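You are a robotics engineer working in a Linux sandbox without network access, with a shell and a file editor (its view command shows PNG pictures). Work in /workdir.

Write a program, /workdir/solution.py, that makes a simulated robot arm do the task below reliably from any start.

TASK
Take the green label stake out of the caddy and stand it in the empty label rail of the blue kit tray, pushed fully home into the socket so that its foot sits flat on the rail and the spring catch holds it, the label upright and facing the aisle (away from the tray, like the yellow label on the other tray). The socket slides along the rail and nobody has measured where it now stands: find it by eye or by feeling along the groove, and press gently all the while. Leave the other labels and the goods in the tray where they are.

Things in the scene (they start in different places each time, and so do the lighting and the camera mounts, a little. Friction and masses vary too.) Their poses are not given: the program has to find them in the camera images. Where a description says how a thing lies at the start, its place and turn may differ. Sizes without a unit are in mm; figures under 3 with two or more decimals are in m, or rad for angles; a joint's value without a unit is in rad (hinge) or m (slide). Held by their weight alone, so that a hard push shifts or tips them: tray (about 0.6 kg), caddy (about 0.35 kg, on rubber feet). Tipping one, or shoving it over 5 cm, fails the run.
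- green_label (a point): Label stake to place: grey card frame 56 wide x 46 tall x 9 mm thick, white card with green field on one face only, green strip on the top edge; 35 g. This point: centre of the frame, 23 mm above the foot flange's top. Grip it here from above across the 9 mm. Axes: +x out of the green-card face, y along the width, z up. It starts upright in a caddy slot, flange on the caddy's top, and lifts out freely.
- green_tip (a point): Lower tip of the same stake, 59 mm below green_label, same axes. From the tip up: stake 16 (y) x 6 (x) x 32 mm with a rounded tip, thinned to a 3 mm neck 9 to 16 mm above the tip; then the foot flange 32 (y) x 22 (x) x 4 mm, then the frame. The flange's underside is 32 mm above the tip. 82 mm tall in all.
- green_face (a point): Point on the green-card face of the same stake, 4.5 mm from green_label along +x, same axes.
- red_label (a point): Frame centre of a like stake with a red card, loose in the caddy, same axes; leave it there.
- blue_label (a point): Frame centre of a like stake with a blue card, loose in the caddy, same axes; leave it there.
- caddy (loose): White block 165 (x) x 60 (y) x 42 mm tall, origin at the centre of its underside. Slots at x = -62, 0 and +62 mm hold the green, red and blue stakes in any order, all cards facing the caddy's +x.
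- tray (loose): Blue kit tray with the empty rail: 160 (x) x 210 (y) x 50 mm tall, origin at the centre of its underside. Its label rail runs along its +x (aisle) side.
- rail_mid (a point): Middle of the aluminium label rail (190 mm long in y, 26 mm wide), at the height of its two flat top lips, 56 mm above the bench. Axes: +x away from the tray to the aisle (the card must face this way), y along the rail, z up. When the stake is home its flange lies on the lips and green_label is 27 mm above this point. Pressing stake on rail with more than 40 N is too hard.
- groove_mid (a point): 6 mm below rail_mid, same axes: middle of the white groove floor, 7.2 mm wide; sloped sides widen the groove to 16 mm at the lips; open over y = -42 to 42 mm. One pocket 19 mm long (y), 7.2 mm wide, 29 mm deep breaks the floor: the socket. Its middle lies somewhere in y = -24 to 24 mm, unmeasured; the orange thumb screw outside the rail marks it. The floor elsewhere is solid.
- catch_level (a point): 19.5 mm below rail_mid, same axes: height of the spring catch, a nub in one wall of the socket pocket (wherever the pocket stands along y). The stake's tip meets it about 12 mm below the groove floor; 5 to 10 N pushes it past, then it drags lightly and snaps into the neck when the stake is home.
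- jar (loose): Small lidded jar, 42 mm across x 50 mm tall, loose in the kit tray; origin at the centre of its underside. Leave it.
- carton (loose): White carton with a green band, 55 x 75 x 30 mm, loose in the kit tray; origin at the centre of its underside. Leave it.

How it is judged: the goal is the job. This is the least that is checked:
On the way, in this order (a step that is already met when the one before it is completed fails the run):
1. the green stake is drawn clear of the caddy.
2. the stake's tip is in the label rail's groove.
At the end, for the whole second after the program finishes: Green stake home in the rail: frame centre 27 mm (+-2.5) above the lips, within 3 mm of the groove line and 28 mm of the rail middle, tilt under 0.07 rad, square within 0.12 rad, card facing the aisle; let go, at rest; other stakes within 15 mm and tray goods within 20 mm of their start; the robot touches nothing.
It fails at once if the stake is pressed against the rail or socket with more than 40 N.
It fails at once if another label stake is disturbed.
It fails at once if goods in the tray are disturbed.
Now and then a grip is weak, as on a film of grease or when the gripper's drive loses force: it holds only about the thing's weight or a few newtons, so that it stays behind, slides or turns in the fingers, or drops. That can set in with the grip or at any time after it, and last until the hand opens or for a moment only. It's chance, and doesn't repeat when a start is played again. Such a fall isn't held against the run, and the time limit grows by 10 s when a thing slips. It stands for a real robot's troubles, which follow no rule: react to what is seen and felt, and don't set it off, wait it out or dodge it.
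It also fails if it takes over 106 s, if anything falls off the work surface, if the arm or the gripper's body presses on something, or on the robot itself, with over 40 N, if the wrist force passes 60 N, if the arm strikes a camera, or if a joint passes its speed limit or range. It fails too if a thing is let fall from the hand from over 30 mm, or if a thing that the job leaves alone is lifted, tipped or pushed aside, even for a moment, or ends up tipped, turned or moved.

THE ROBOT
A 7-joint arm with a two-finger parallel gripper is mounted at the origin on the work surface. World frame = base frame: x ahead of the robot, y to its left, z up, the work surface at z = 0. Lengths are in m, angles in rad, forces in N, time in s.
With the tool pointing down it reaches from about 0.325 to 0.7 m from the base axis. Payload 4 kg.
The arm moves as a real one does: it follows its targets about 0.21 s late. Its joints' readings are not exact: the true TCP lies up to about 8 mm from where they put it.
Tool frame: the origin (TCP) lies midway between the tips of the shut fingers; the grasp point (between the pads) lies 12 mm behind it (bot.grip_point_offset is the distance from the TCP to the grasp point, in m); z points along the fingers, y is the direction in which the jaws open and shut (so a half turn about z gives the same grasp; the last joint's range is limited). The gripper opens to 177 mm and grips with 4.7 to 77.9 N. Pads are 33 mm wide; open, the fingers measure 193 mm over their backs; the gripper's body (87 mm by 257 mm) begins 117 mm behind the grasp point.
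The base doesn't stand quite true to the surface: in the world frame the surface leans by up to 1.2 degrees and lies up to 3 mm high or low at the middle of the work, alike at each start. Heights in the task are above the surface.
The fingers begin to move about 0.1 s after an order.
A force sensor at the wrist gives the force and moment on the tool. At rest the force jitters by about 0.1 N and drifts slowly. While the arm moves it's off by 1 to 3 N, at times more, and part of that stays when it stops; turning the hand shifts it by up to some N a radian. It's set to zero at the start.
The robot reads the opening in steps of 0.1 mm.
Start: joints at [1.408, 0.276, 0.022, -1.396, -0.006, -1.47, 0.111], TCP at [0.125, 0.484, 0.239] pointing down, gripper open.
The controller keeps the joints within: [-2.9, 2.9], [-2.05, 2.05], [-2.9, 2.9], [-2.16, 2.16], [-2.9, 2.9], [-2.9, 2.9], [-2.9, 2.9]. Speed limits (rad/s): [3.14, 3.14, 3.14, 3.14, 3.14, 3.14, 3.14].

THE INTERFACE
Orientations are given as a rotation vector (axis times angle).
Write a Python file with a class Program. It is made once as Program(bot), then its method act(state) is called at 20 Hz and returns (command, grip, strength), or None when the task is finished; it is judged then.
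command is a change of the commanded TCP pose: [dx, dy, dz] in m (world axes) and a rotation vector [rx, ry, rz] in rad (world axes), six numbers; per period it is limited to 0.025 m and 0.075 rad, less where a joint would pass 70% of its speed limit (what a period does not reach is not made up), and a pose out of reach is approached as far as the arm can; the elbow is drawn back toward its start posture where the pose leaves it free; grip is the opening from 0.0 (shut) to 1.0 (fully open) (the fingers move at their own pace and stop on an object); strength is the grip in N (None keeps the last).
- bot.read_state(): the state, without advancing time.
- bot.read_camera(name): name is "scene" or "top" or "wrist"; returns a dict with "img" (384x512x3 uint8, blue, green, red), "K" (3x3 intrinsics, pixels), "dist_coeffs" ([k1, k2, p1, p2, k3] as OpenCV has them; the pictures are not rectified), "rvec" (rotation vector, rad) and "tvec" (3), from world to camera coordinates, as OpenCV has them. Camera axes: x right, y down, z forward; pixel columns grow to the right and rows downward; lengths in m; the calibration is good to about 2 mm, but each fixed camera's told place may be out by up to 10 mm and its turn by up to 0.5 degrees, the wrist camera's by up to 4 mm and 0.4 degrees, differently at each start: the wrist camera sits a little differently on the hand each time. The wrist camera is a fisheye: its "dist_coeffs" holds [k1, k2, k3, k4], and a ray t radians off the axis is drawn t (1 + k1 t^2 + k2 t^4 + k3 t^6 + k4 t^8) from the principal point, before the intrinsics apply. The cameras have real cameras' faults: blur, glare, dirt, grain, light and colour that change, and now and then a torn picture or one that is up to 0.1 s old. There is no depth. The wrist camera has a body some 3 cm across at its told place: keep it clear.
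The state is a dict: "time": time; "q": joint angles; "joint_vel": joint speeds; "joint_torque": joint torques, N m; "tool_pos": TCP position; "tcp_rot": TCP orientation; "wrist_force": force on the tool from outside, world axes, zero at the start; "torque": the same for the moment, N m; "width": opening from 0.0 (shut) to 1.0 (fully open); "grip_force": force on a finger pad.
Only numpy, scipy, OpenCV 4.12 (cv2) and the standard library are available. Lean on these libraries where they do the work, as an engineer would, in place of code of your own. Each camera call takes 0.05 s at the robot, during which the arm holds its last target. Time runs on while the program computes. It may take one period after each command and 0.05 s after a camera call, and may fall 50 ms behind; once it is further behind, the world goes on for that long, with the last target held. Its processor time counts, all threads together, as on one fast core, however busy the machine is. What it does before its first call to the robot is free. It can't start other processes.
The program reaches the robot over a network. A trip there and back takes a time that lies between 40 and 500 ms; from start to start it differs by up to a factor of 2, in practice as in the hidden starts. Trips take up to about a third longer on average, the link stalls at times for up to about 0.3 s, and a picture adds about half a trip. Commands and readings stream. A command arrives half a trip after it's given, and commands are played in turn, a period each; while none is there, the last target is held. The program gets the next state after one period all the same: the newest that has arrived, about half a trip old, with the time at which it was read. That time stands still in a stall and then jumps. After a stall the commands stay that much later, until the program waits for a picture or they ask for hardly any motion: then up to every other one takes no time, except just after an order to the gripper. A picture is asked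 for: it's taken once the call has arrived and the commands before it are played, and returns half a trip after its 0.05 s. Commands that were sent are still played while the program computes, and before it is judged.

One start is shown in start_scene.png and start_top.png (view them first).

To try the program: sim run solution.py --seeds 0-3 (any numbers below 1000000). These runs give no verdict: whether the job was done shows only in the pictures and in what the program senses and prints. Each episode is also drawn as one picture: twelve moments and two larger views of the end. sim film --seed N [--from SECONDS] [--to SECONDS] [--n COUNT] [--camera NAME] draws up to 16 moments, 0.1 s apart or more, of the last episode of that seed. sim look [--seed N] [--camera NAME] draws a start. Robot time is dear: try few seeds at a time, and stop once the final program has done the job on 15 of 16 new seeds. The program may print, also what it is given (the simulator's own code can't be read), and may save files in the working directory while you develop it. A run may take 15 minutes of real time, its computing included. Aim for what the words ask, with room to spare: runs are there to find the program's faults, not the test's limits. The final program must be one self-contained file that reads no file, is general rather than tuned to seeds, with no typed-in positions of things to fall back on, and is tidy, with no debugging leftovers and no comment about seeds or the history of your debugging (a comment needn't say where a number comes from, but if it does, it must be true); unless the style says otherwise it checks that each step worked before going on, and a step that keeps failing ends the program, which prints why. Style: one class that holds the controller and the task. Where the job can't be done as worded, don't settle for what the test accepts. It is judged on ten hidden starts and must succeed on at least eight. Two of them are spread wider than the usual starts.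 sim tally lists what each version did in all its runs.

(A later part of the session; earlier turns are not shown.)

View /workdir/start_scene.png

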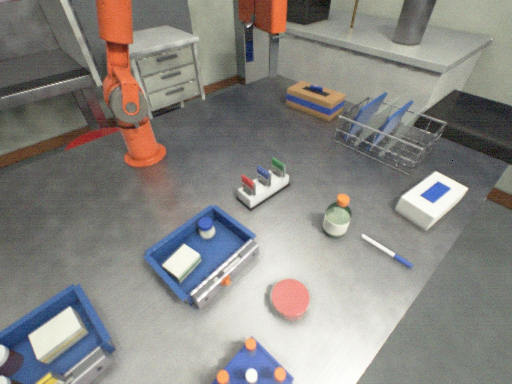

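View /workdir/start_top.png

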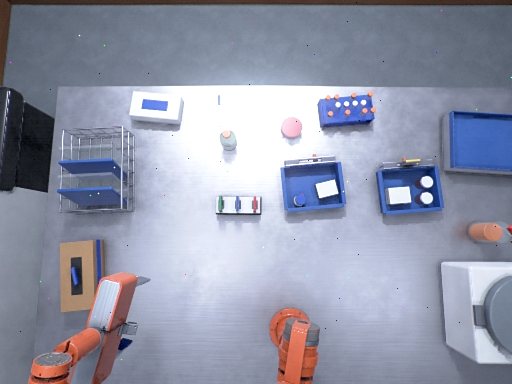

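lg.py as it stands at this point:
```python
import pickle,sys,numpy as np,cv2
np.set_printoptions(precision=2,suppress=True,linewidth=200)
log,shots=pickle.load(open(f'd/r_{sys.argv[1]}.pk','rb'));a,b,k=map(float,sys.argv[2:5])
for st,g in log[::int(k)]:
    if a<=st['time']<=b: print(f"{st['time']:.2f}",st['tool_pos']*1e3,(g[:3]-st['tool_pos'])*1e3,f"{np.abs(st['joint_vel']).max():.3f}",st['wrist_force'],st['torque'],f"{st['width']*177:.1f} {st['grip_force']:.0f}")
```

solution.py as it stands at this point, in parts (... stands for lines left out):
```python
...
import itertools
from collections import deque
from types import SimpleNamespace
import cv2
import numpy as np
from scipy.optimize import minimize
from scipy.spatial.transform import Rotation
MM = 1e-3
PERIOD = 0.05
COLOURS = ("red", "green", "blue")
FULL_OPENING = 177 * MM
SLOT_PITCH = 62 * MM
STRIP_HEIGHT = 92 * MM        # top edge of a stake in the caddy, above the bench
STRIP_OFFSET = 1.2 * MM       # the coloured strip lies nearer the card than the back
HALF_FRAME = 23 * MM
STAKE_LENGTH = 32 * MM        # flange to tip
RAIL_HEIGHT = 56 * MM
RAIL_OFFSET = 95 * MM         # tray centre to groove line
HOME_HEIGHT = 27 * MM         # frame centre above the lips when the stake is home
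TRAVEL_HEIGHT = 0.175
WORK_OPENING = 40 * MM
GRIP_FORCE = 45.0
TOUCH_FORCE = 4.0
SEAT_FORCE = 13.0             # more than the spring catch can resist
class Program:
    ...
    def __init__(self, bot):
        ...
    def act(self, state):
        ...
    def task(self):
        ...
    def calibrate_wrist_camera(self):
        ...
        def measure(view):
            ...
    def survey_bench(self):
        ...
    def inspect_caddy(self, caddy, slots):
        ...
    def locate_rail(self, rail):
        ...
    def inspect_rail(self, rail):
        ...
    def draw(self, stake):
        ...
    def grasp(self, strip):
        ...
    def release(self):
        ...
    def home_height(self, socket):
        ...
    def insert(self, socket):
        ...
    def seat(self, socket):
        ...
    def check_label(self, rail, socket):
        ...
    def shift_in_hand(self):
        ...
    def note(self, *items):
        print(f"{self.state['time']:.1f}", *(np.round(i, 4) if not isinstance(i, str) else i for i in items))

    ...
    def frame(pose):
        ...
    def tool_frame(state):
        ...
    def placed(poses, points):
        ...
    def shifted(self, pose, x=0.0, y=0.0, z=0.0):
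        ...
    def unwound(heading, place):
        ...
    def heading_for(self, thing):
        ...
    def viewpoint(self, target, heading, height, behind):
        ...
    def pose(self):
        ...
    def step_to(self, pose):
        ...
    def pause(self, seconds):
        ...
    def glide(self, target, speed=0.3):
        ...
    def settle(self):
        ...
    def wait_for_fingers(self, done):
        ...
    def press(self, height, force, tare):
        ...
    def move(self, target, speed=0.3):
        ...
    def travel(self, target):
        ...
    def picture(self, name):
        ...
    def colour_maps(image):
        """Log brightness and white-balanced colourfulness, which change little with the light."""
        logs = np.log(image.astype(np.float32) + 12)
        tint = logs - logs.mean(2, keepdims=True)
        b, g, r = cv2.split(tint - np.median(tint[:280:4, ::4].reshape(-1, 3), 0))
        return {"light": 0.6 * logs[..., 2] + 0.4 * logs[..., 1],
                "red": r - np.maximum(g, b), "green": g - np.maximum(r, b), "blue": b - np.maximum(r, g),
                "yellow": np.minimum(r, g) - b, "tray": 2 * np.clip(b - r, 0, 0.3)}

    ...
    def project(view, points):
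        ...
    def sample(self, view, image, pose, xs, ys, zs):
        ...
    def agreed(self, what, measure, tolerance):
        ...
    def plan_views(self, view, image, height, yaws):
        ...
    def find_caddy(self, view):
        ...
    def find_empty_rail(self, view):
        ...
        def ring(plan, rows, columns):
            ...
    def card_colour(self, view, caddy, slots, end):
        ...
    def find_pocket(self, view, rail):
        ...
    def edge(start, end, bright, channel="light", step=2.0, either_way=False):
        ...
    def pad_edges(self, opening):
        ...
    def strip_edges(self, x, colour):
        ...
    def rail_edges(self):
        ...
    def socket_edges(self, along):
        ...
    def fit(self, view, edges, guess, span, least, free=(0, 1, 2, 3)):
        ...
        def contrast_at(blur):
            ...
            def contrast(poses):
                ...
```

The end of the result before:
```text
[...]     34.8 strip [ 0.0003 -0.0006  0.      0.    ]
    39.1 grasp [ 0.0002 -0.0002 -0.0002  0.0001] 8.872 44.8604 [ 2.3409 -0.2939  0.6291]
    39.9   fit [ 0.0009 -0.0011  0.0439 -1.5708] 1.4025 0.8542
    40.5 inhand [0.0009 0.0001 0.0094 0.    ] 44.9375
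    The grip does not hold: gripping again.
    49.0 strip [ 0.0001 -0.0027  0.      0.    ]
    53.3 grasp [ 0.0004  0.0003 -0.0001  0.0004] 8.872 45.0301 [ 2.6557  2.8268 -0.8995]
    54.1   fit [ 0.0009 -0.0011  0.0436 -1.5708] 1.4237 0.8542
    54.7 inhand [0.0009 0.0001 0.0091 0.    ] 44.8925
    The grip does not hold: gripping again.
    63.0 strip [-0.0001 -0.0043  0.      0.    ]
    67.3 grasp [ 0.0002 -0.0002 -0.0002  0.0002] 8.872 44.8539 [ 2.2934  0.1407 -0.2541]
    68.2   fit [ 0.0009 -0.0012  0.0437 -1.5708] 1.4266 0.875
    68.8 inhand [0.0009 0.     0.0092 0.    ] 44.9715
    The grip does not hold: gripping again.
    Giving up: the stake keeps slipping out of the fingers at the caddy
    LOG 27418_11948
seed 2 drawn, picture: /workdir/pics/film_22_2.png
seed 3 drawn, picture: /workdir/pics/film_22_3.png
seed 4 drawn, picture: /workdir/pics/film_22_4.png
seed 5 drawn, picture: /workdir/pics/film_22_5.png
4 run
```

```bash
cd /workdir; sed -i 's/np.round(i, 4) if not isinstance(i, str) else i/np.round(i, 4) if not isinstance(i, (str, bool, type(None))) else i/' solution.py; python3 -c "
import pickle,numpy as np,cv2
def z(i):
    c=i[150:310,240:330].astype(np.float32);return cv2.resize(np.clip(c*255/np.percentile(c,99),0,255).astype(np.uint8),None,fx=4,fy=4,interpolation=cv2.INTER_CUBIC)
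A=[]
for t in ('11945','11944','11946','11948'):
    log,sh=pickle.load(open(f'd/r_27418_{t}.pk','rb'));A+=[z(s[1]['img']) for s in sh if s[2]['width']<.1][:3 if t=='11944' or t=='11948' else 2]
cv2.imwrite('a.png',np.vstack([np.hstack(A[:5]),np.hstack(A[5:])]))"; python3 lg.py 27418_11944 21.5 30 3;echo; python3 lg.py 27418_11948 23.5 32 3
```

View /workdir/a.png

```text
21.51 [514.04 282.94  89.84] [ -1.06   0.63 -32.56] 0.169 [ 0.11 -0.76  0.27] [-0.02  0.01 -0.01] 40.0 0
21.66 [513.75 282.71  78.38] [ -0.78   0.86 -23.88] 0.167 [-0.44 -1.38 -0.05] [-0.02  0.   -0.01] 40.0 0
21.81 [513.61 282.59  68.01] [ -0.64   0.98 -13.51] 0.140 [ 0.37 -1.44 -0.13] [-0.02  0.   -0.  ] 40.0 0
21.96 [513.53 282.51  60.19] [-0.55  1.06 -5.68] 0.091 [-0.35 -1.04 -0.54] [-0.02  0.01 -0.  ] 40.0 0
22.11 [513.53 282.49  56.25] [-0.55  1.07 -1.75] 0.034 [ 0.13 -1.64 -0.74] [-0.02  0.01 -0.  ] 40.0 0
22.26 [513.61 282.54  55.17] [-0.64  1.02 -0.66] 0.009 [-0.04 -1.25 -0.16] [-0.02  0.01 -0.01] 40.0 0
22.41 [513.6  282.54  54.85] [-1.1   1.79 -0.66] 0.008 [-0.04 -1.18 -0.06] [-0.02  0.01 -0.01] 40.0 0
22.56 [513.56 282.51  54.68] [-1.23  2.09 -0.6 ] 0.007 [ 0.01 -1.25 -0.1 ] [-0.02  0.01 -0.01] 40.0 0
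22.71 [513.51 282.5   54.53] [-1.18  2.1  -0.45] 0.007 [-0.01 -1.27 -0.01] [-0.02  0.01 -0.01] 40.0 0
22.86 [513.26 282.83  54.28] [-0.93  1.76 -0.2 ] 0.013 [ 0.2  -1.18 -0.43] [-0.01  0.01 -0.01] 39.7 0
23.01 [513.04 283.13  54.07] [-0.71  1.47  0.01] 0.008 [ 0.46 -1.39 -0.26] [-0.02  0.01 -0.02] 16.7 0
23.16 [513.   283.51  54.06] [-0.67  1.08  3.67] 0.005 [ 0.09 -1.31  0.56] [-0.04  0.05 -0.02] 8.9 45
23.31 [512.96 283.63  53.99] [-0.63  0.96 11.45] 0.006 [ 0.66 -1.16  0.99] [ 0.01 -0.05 -0.01] 9.0 14
23.46 [512.91 283.63  53.89] [-0.58  0.96 18.44] 0.006 [ 0.48 -1.36  0.88] [-0.02 -0.01 -0.01] 9.0 13
23.61 [511.58 283.5   54.23] [ 0.75  1.1  19.85] 0.100 [ 1.07 -0.05 -1.81] [ 0.41 -0.12 -0.01] 9.0 13
23.76 [510.17 284.44  61.16] [ 2.16  0.15 12.92] 0.106 [ 0.26 -0.92 -0.62] [ 0.03  0.03 -0.01] 9.0 13
23.91 [511.92 283.66  69.11] [0.41 0.94 4.97] 0.074 [ 0.02 -0.9  -0.44] [-0.01  0.06 -0.02] 9.0 13
24.48 [512.88 283.31  74.15] [-0.55  1.29 -0.07] 0.001 [-0.29 -1.19 -0.76] [-0.03  0.07 -0.02] 9.0 13
24.63 [512.91 283.38  74.21] [-0.58  1.22 -0.13] 0.001 [-0.3  -1.22 -0.9 ] [-0.03  0.07 -0.01] 9.0 13
24.78 [512.9  283.46  74.25] [-0.57  1.14 -0.67] 0.002 [-0.32 -1.22 -0.78] [-0.03  0.05 -0.01] 9.0 13
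24.93 [512.94 283.53  74.3 ] [-0.61  1.06 -2.22] 0.005 [-0.22 -1.2  -0.91] [-0.04  0.07 -0.01] 9.0 13
25.08 [512.99 283.56  74.33] [-0.66  1.03 -3.33] 0.004 [-0.32 -0.99 -0.92] [-0.03  0.06 -0.01] 9.0 13
25.23 [513.01 283.56  74.33] [-0.68  1.04 -3.55] 0.003 [-0.27 -0.87 -0.79] [-0.03  0.07 -0.01] 9.0 13
25.38 [513.01 283.56  74.32] [-0.68  1.03 -3.76] 0.003 [-0.28 -0.93 -0.74] [-0.03  0.07 -0.  ] 9.0 13
25.53 [513.22 283.73  73.77] [-0.89  0.86 -3.44] 0.025 [-0.29 -1.21 -0.85] [-0.02  0.09 -0.  ] 9.0 13
25.68 [513.24 283.77  73.04] [-0.91  0.83 -3.36] 0.014 [-0.32 -1.46 -0.51] [-0.01  0.08 -0.01] 9.0 13
25.83 [513.24 283.76  72.5 ] [-0.91  0.84 -3.47] 0.012 [-0.06 -1.32 -0.3 ] [-0.01  0.06 -0.01] 9.0 13
25.98 [513.26 283.67  71.41] [-0.93  0.93 -3.45] 0.011 [ 0.14 -1.39 -1.12] [-0.02  0.02 -0.01] 9.0 13
26.13 [513.28 283.68  70.38] [-0.95  0.91 -3.08] 0.009 [ 0.06 -0.77 -0.63] [-0.01  0.02 -0.  ] 9.0 13
26.28 [513.29 283.75  69.57] [-0.96  0.85 -3.34] 0.012 [-0.01 -1.01 -0.73] [-0.01  0.03 -0.01] 9.0 13
26.43 [513.32 283.79  68.57] [-0.98  0.8  -3.42] 0.016 [ 0.16 -1.24 -0.48] [-0.01  0.02 -0.01] 9.0 13
26.58 [513.32 283.83  67.64] [-0.99  0.76 -3.14] 0.014 [-0.11 -1.16 -0.52] [-0.02  0.02 -0.  ] 9.0 13
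26.73 [513.23 283.75  66.78] [-0.9   0.85 -3.35] 0.009 [-0.02 -1.51 -0.67] [-0.02  0.01 -0.01] 9.0 13
26.88 [513.09 283.59  65.77] [-0.76  1.01 -3.42] 0.013 [ 0.27 -1.44 -0.52] [-0.02  0.01 -0.01] 9.0 13
27.03 [513.05 283.44  64.84] [-0.72  1.15 -3.14] 0.011 [ 0.24 -1.33 -0.65] [-0.02  0.01 -0.01] 9.0 13
27.18 [513.09 283.29  63.97] [-0.76  1.3  -3.34] 0.014 [ 0.06 -1.61 -0.88] [-0.02  0.01 -0.01] 9.0 13
27.33 [513.11 283.28  62.99] [-0.78  1.32 -3.43] 0.013 [-0.11 -1.42 -0.78] [ 0.    0.01 -0.01] 9.0 13
27.48 [513.07 283.29  62.05] [-0.74  1.31 -3.15] 0.013 [-0.09 -1.2  -0.83] [ 0.02  0.01 -0.01] 9.0 13
27.63 [513.06 283.28  61.18] [-0.73  1.31 -3.35] 0.013 [ 0.1  -1.41 -1.  ] [ 0.    0.01 -0.01] 9.0 13
27.78 [513.03 283.3   60.17] [-0.7   1.29 -3.42] 0.015 [-0.14 -1.57 -0.76] [ 0.01  0.01 -0.01] 9.0 13
27.93 [513.02 283.32  59.24] [-0.69  1.28 -3.14] 0.012 [ 0.32 -1.53 -0.59] [ 0.    0.   -0.01] 9.0 13
28.08 [513.   283.33  58.37] [-0.67  1.26 -3.34] 0.016 [-0.02 -1.46 -0.7 ] [ 0.    0.01 -0.01] 9.0 13
28.23 [513.01 283.33  57.37] [-0.68  1.26 -3.42] 0.016 [ 0.03 -1.62 -0.82] [-0.01  0.01 -0.01] 9.0 13
28.38 [513.   283.34  56.44] [-0.67  1.25 -2.49] 0.012 [ 0.19 -1.31 -0.58] [ 0.01  0.   -0.01] 9.0 13
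28.53 [513.   283.35  55.58] [-0.67  1.24 -1.62] 0.012 [ 0.14 -1.17 -0.69] [ 0.  0. -0.] 9.0 13
28.68 [513.   283.32  54.66] [-0.66  1.27 -0.71] 0.012 [ 0.14 -1.03 -0.34] [-0.02  0.01 -0.01] 14.4 0
28.83 [513.08 283.21  54.29] [-0.75  1.38  2.58] 0.004 [ 0.1  -0.99 -0.49] [-0.01  0.    0.  ] 37.2 0
28.98 [513.17 283.04  54.19] [-0.84  1.55 15.32] 0.003 [ 0.15 -1.27 -0.4 ] [-0.02  0.01 -0.01] 39.9 0
29.13 [513.29 282.86  54.18] [-0.96  1.73 32.77] 0.006 [ 0.05 -1.19 -0.36] [-0.02  0.   -0.01] 40.0 0
29.28 [511.64 282.56  54.22] [ 0.69  2.03 49.21] 0.119 [-0.32 -1.31 -0.37] [-0.04  0.04 -0.01] 40.0 0
29.43 [511.13 282.79  63.71] [ 1.2   1.8  49.49] 0.206 [ 0.5  -0.95 -0.32] [-0.01  0.   -0.01] 40.0 0
29.58 [511.94 284.24  81.11] [ 0.39  0.35 37.36] 0.252 [-0.28 -0.78 -0.57] [-0.01  0.01 -0.  ] 40.0 0
29.73 [512.51 284.5   97.97] [-0.18  0.1  38.94] 0.217 [ 0.13 -0.8  -0.33] [-0.02  0.01 -0.01] 40.0 0
29.88 [512.84 284.07 109.14] [-0.51  0.53 50.04] 0.120 [ 0.92 -1.79 -0.04] [-0.02  0.   -0.01] 40.0 0

23.62 [479.35 356.34  68.96] [ -0.42   0.56 -12.89] 0.136 [ 1.32 -1.24 -0.37] [-0.07 -0.14 -0.07] 40.0 0
23.77 [479.67 355.7   61.39] [-0.73  1.21 -5.32] 0.086 [ 2.42 -1.18 -0.71] [-0.09 -0.18 -0.08] 40.0 0
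23.92 [479.76 355.52  57.7 ] [-0.82  1.38 -1.62] 0.031 [ 2.31 -0.87  0.08] [-0.07 -0.15 -0.07] 40.0 0
24.07 [479.76 355.63  56.7 ] [-0.83  1.28 -0.63] 0.008 [ 2.2  -1.27 -0.11] [-0.08 -0.14 -0.05] 40.0 0
24.22 [479.77 355.56  56.46] [-1.46  2.31 -0.71] 0.003 [ 2.08 -1.27  0.16] [-0.08 -0.14 -0.05] 40.0 0
24.37 [479.79 355.45  56.39] [-1.69  2.76 -0.75] 0.002 [ 2.12 -1.41 -0.  ] [-0.09 -0.12 -0.06] 40.0 0
24.52 [479.81 355.34  56.34] [-1.71  2.87 -0.71] 0.002 [ 2.01 -1.36 -0.11] [-0.07 -0.13 -0.05] 40.0 0
24.67 [479.74 355.47  56.29] [-1.64  2.74 -0.65] 0.011 [ 2.26 -1.33 -0.06] [-0.09 -0.13 -0.05] 40.0 0
24.82 [479.29 356.25  56.05] [-1.19  1.95 -0.41] 0.009 [ 2.65 -1.27 -0.06] [-0.08 -0.16 -0.07] 34.5 0
24.97 [479.1  357.19  55.89] [-1.    1.02  0.22] 0.072 [ 2.91  2.62 -1.19] [ 0.38 -0.2  -0.1 ] 8.9 45
25.12 [478.79 357.29  55.84] [-0.69  0.91  5.8 ] 0.004 [ 2.19 -0.98  0.98] [-0.03 -0.05 -0.07] 8.9 45
25.27 [478.77 357.3   55.82] [-0.67  0.91 13.8 ] 0.003 [ 2.24 -1.12  1.05] [-0.08 -0.08 -0.06] 8.9 45
25.42 [478.78 357.3   55.83] [-0.68  0.91 19.34] 0.003 [ 2.19 -1.23  1.14] [-0.09 -0.1  -0.06] 8.9 45
25.57 [478.31 357.06  55.84] [-0.21  1.15 19.8 ] 0.058 [ 3.36 -0.5   0.71] [ 0.03 -0.31 -0.06] 8.9 45
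25.72 [476.49 356.04  58.79] [ 1.61  2.17 16.84] 0.120 [ 3.77 -0.87 -0.77] [-0.07 -0.34 -0.08] 8.9 45
26.43 [478.58 357.09  75.66] [-0.48  1.11 -0.03] 0.001 [ 2.52 -1.06 -0.63] [-0.07 -0.16 -0.07] 8.9 45
26.58 [478.65 357.11  75.75] [-0.55  1.1  -0.11] 0.001 [ 2.54 -0.89 -0.59] [-0.07 -0.16 -0.08] 8.9 45
26.73 [478.66 357.12  75.79] [-0.56  1.08 -0.16] 0.001 [ 2.55 -0.93 -0.5 ] [-0.06 -0.15 -0.07] 8.9 45
26.88 [478.69 357.1   75.81] [-0.59  1.1  -1.17] 0.001 [ 2.36 -0.86 -0.43] [-0.06 -0.15 -0.07] 8.9 45
27.03 [478.69 357.12  75.82] [-0.59  1.09 -2.68] 0.017 [ 2.63 -0.95 -0.55] [-0.07 -0.16 -0.06] 8.9 45
27.18 [478.7  357.21  75.85] [-0.6   1.   -3.37] 0.002 [ 2.59 -0.93 -0.48] [-0.07 -0.16 -0.08] 8.9 45
27.33 [478.71 357.19  75.85] [-0.61  1.02 -3.58] 0.017 [ 2.37 -0.96 -0.55] [-0.08 -0.12 -0.06] 8.9 45
27.48 [478.71 357.2   75.83] [-0.61  1.01 -3.8 ] 0.001 [ 2.34 -1.12 -0.42] [-0.08 -0.08 -0.07] 8.9 45
27.63 [478.72 357.23  75.75] [-0.62  0.97 -3.94] 0.024 [ 1.62 -1.1   0.08] [-0.09  0.04 -0.07] 8.9 45
27.78 [478.73 357.42  74.88] [-0.63  0.79 -3.3 ] 0.020 [ 1.51 -1.08 -0.48] [-0.07  0.07 -0.07] 8.9 45
27.93 [478.72 357.62  74.34] [-0.62  0.59 -3.4 ] 0.011 [ 1.63 -0.9  -0.12] [-0.07  0.08 -0.06] 8.9 45
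28.08 [478.73 357.52  73.24] [-0.63  0.69 -3.38] 0.009 [ 1.54 -0.94 -0.11] [-0.05  0.02 -0.06] 8.9 45
28.23 [478.74 357.28  72.41] [-0.65  0.92 -3.2 ] 0.005 [ 2.01 -1.12 -0.46] [-0.06 -0.02 -0.06] 8.9 45
28.38 [478.75 357.16  71.87] [-0.65  1.04 -3.31] 0.008 [ 2.03 -1.1  -0.41] [-0.06 -0.02 -0.06] 8.9 45
28.53 [478.77 357.11  71.13] [-0.67  1.09 -3.21] 0.015 [ 1.9 -1.1  0. ] [-0.06 -0.04 -0.06] 8.9 45
28.68 [478.76 357.1   70.14] [-0.66  1.11 -3.3 ] 0.014 [ 1.64 -0.98 -0.14] [-0.04 -0.07 -0.06] 8.9 45
28.83 [478.78 357.06  69.39] [-0.68  1.15 -3.21] 0.012 [ 1.99 -1.19 -0.41] [-0.07 -0.08 -0.05] 8.9 45
28.98 [478.79 357.02  68.73] [-0.69  1.18 -3.19] 0.010 [ 1.99 -1.17 -0.57] [-0.06 -0.08 -0.05] 8.9 45
29.13 [478.79 356.99  67.92] [-0.69  1.22 -3.46] 0.011 [ 2.07 -1.07 -0.48] [-0.07 -0.08 -0.06] 8.9 45
29.28 [478.8  356.96  67.07] [-0.7   1.24 -3.26] 0.012 [ 2.17 -0.91 -0.27] [-0.05 -0.09 -0.07] 8.9 45
29.43 [478.81 356.95  66.24] [-0.71  1.25 -3.08] 0.011 [ 1.94 -1.08 -0.39] [-0.07 -0.1  -0.05] 8.9 45
29.58 [478.83 356.9   65.52] [-0.73  1.31 -3.44] 0.011 [ 1.97 -1.2  -0.05] [-0.07 -0.05 -0.06] 8.9 45
29.73 [478.84 356.92  64.69] [-0.74  1.29 -3.26] 0.012 [ 1.56 -1.39 -0.03] [-0.07 -0.04 -0.04] 8.9 45
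29.88 [478.84 356.96  63.87] [-0.74  1.24 -3.09] 0.010 [ 1.72 -1.18 -0.15] [-0.07 -0.08 -0.05] 8.9 45
30.03 [478.85 356.99  63.15] [-0.75  1.21 -3.44] 0.013 [ 2.23 -1.39  0.  ] [-0.06 -0.11 -0.06] 8.9 45
30.18 [478.86 357.03  62.3 ] [-0.76  1.17 -3.24] 0.014 [ 2.44 -1.09 -0.25] [-0.07 -0.13 -0.07] 8.9 45
30.33 [478.87 357.08  61.48] [-0.77  1.13 -3.5 ] 0.009 [ 2.47 -0.77 -0.23] [-0.06 -0.14 -0.08] 8.9 45
30.48 [478.87 357.02  60.76] [-0.77  1.19 -3.43] 0.012 [ 2.59 -0.92 -0.16] [-0.04 -0.13 -0.08] 8.9 45
30.63 [478.87 357.11  59.93] [-0.78  1.1  -3.24] 0.019 [ 2.38 -0.83 -0.1 ] [-0.07 -0.14 -0.07] 8.9 45
30.78 [478.92 357.53  59.08] [-0.82  0.68 -3.47] 0.015 [ 2.35 -0.91 -0.44] [-0.07 -0.13 -0.06] 8.9 45
30.93 [478.95 357.73  58.31] [-0.85  0.47 -2.7 ] 0.012 [ 2.28 -1.17 -0.72] [-0.09 -0.15 -0.07] 8.9 45
31.08 [478.95 357.87  57.53] [-0.85  0.33 -1.92] 0.013 [ 2.44 -0.83 -0.52] [-0.06 -0.14 -0.07] 8.9 45
31.23 [478.77 357.76  56.69] [-0.67  0.45 -1.08] 0.010 [ 2.19 -1.33 -0.31] [-0.06 -0.13 -0.06] 8.9 45
31.38 [478.65 357.7   56.11] [-0.55  0.51 -0.5 ] 0.003 [ 2.31 -1.17  0.15] [-0.06 -0.14 -0.06] 22.6 0
31.53 [478.55 357.62  55.88] [-0.45  0.59  5.27] 0.001 [ 2.32 -1.21  0.2 ] [-0.07 -0.14 -0.06] 39.0 0
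31.68 [478.52 357.56  55.81] [-0.42  0.65 18.79] 0.005 [ 2.24 -1.23 -0.04] [-0.07 -0.14 -0.05] 39.9 0
31.83 [478.67 357.27  55.8 ] [-0.57  0.94 35.41] 0.001 [ 2.22 -1.28  0.09] [-0.08 -0.14 -0.05] 40.0 0
31.98 [478.64 357.2   55.82] [-0.54  1.   50.42] 0.029 [ 2.65 -1.   -0.06] [-0.05 -0.18 -0.06] 40.0 0
```

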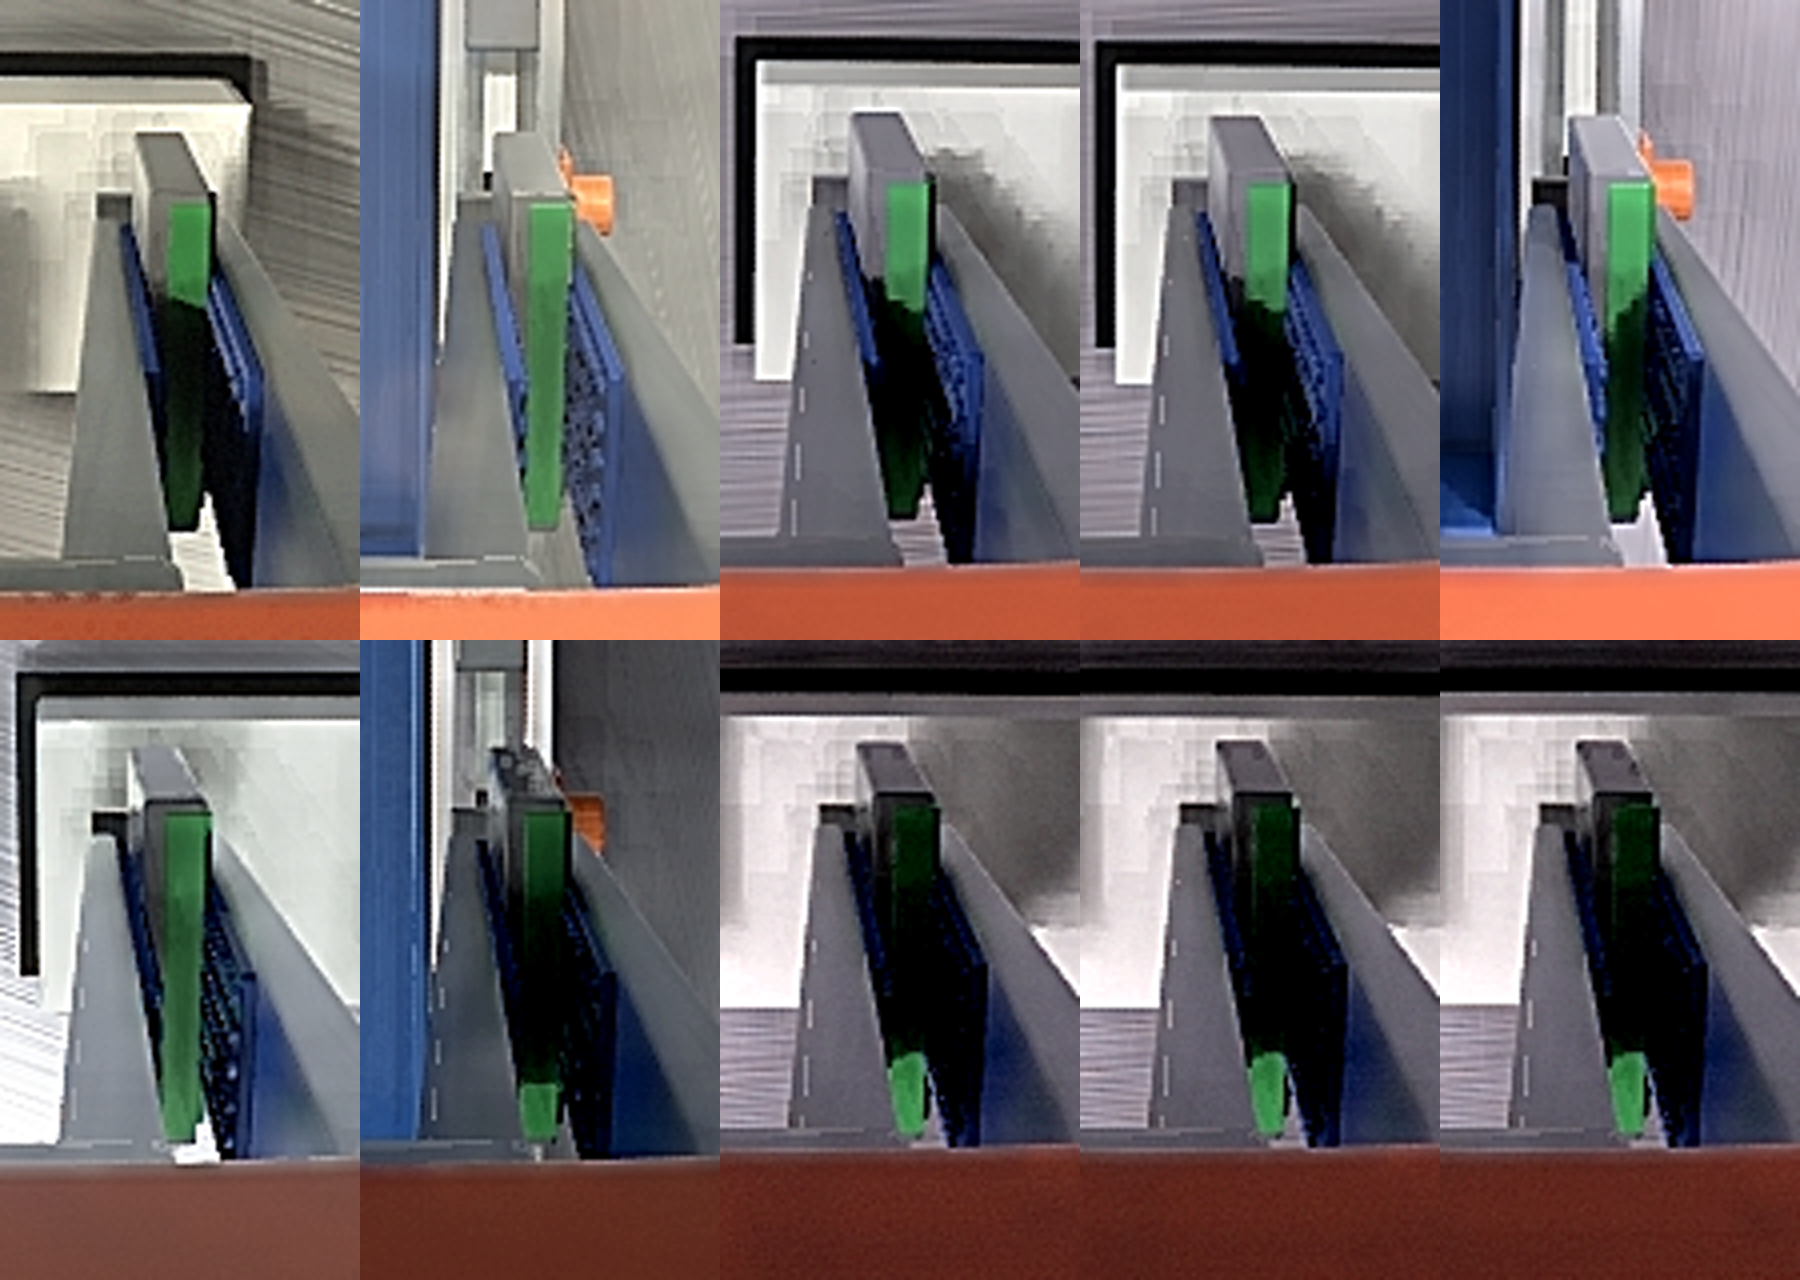

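```bash
cd /workdir; python3 - <<'E'
s=open('solution.py').read()
s=s.replace('''                "red": r - np.maximum(g, b), "green": g - np.maximum(r, b), "blue": b - np.maximum(r, g),
''','''                "red": np.maximum(r - np.maximum(g, b), 0),
                "green": np.maximum(g - np.maximum(r, b), 0),
                "blue": np.maximum(b - np.maximum(r, g), 0),
''')
open('solution.py','w').write(s)
E
cat > off.py <<'E'
import pickle,glob,numpy as np,cv2,sys
import solution as S
from solution import MM
np.set_printoptions(precision=2,suppress=True,linewidth=200)
class B:
    grip_point_offset=.0115
    def read_camera(s,n): return s.c
    def read_state(s): return s.st
def load(f):
    log,sh=pickle.load(open(f,'rb'));b=B();p=S.Program(b);p.state=log[0][0];p.note=lambda *a:None
    b.c=sh[0][1];v=p.picture('wrist');p.told_mount=v.to_camera@p.tool_frame(p.state);p.mount=sh[-1][3];p.camera_offset=np.linalg.inv(p.mount)[:3,3];p.side=1
    def view(k):
        b.c=sh[k][1];b.st=sh[k][2];return p.picture(sh[k][0])
    return p,log,sh,view
E
cat > t6.py <<'E'
from off import *
A=[]
for f in sorted(glob.glob('d/r_*')):
    p,log,sh,view=load(f);print(f)
    for k,s in enumerate(sh):
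        if s[2]['width']<.1:
            v=view(k);v.to_camera=p.mount@np.diag([1.,-1,-1,1]);meant=np.array([0,0,.0345,-np.pi/2]);e=p.strip_edges(0,'green')
            r=p.fit(v,e,meant-[0,.002,.012,0],(.008,0,.02,0),0,free=(0,1,2));print('  ',(r-meant)*1e3)
    k=[k for k,s in enumerate(sh) if s[2]['width']<.1][0]
    for kk,dz in((k,0),):
        v=view(kk);v.to_camera=p.mount@np.diag([1.,-1,-1,1])
        im=p.sample(v,sh[kk][1]['img'],meant,np.arange(-12,12,.1)*MM,np.arange(0,45,.1)*MM,0).transpose(1,0,2)[::-1].astype(np.float32);im=np.clip(im*255/np.percentile(im,99),0,255).astype(np.uint8).copy()
        for x in(75,120,165):cv2.line(im,(x,150),(x,200),(0,0,255))
        A.append(im)
cv2.imwrite('a.png',np.hstack(A))
E
python3 t6.py
```

View /workdir/a.png

```text
d/r_27204913.pk
   [-1.21 -2.    0.27  0.  ]
   [-1.18 -2.04  0.39  0.  ]
   [-1.75 -2.05 -2.09  0.  ]
   [-2.29 -2.11 -1.81  0.  ]
d/r_27418_11944.pk
   [-0.91 -2.55 -2.33  0.  ]
   [-0.39 -2.56  0.15  0.  ]
   [-1.46 -2.73 -2.13  0.  ]
d/r_27418_11945.pk
   [-1.3  -2.1  -3.21  0.  ]
   [-2.35 -2.21 -5.28  0.  ]
d/r_27418_11946.pk
   [-0.22 -2.18  1.06  0.  ]
   [-0.27 -1.98  0.96  0.  ]
d/r_27418_11948.pk
   [-1.54 -2.3  -2.86  0.  ]
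   [-1.2 -2.1 -1.2  0. ]
   [-1.33 -2.25 -1.99  0.  ]
   [-1.42 -2.29 -2.2   0.  ]
```

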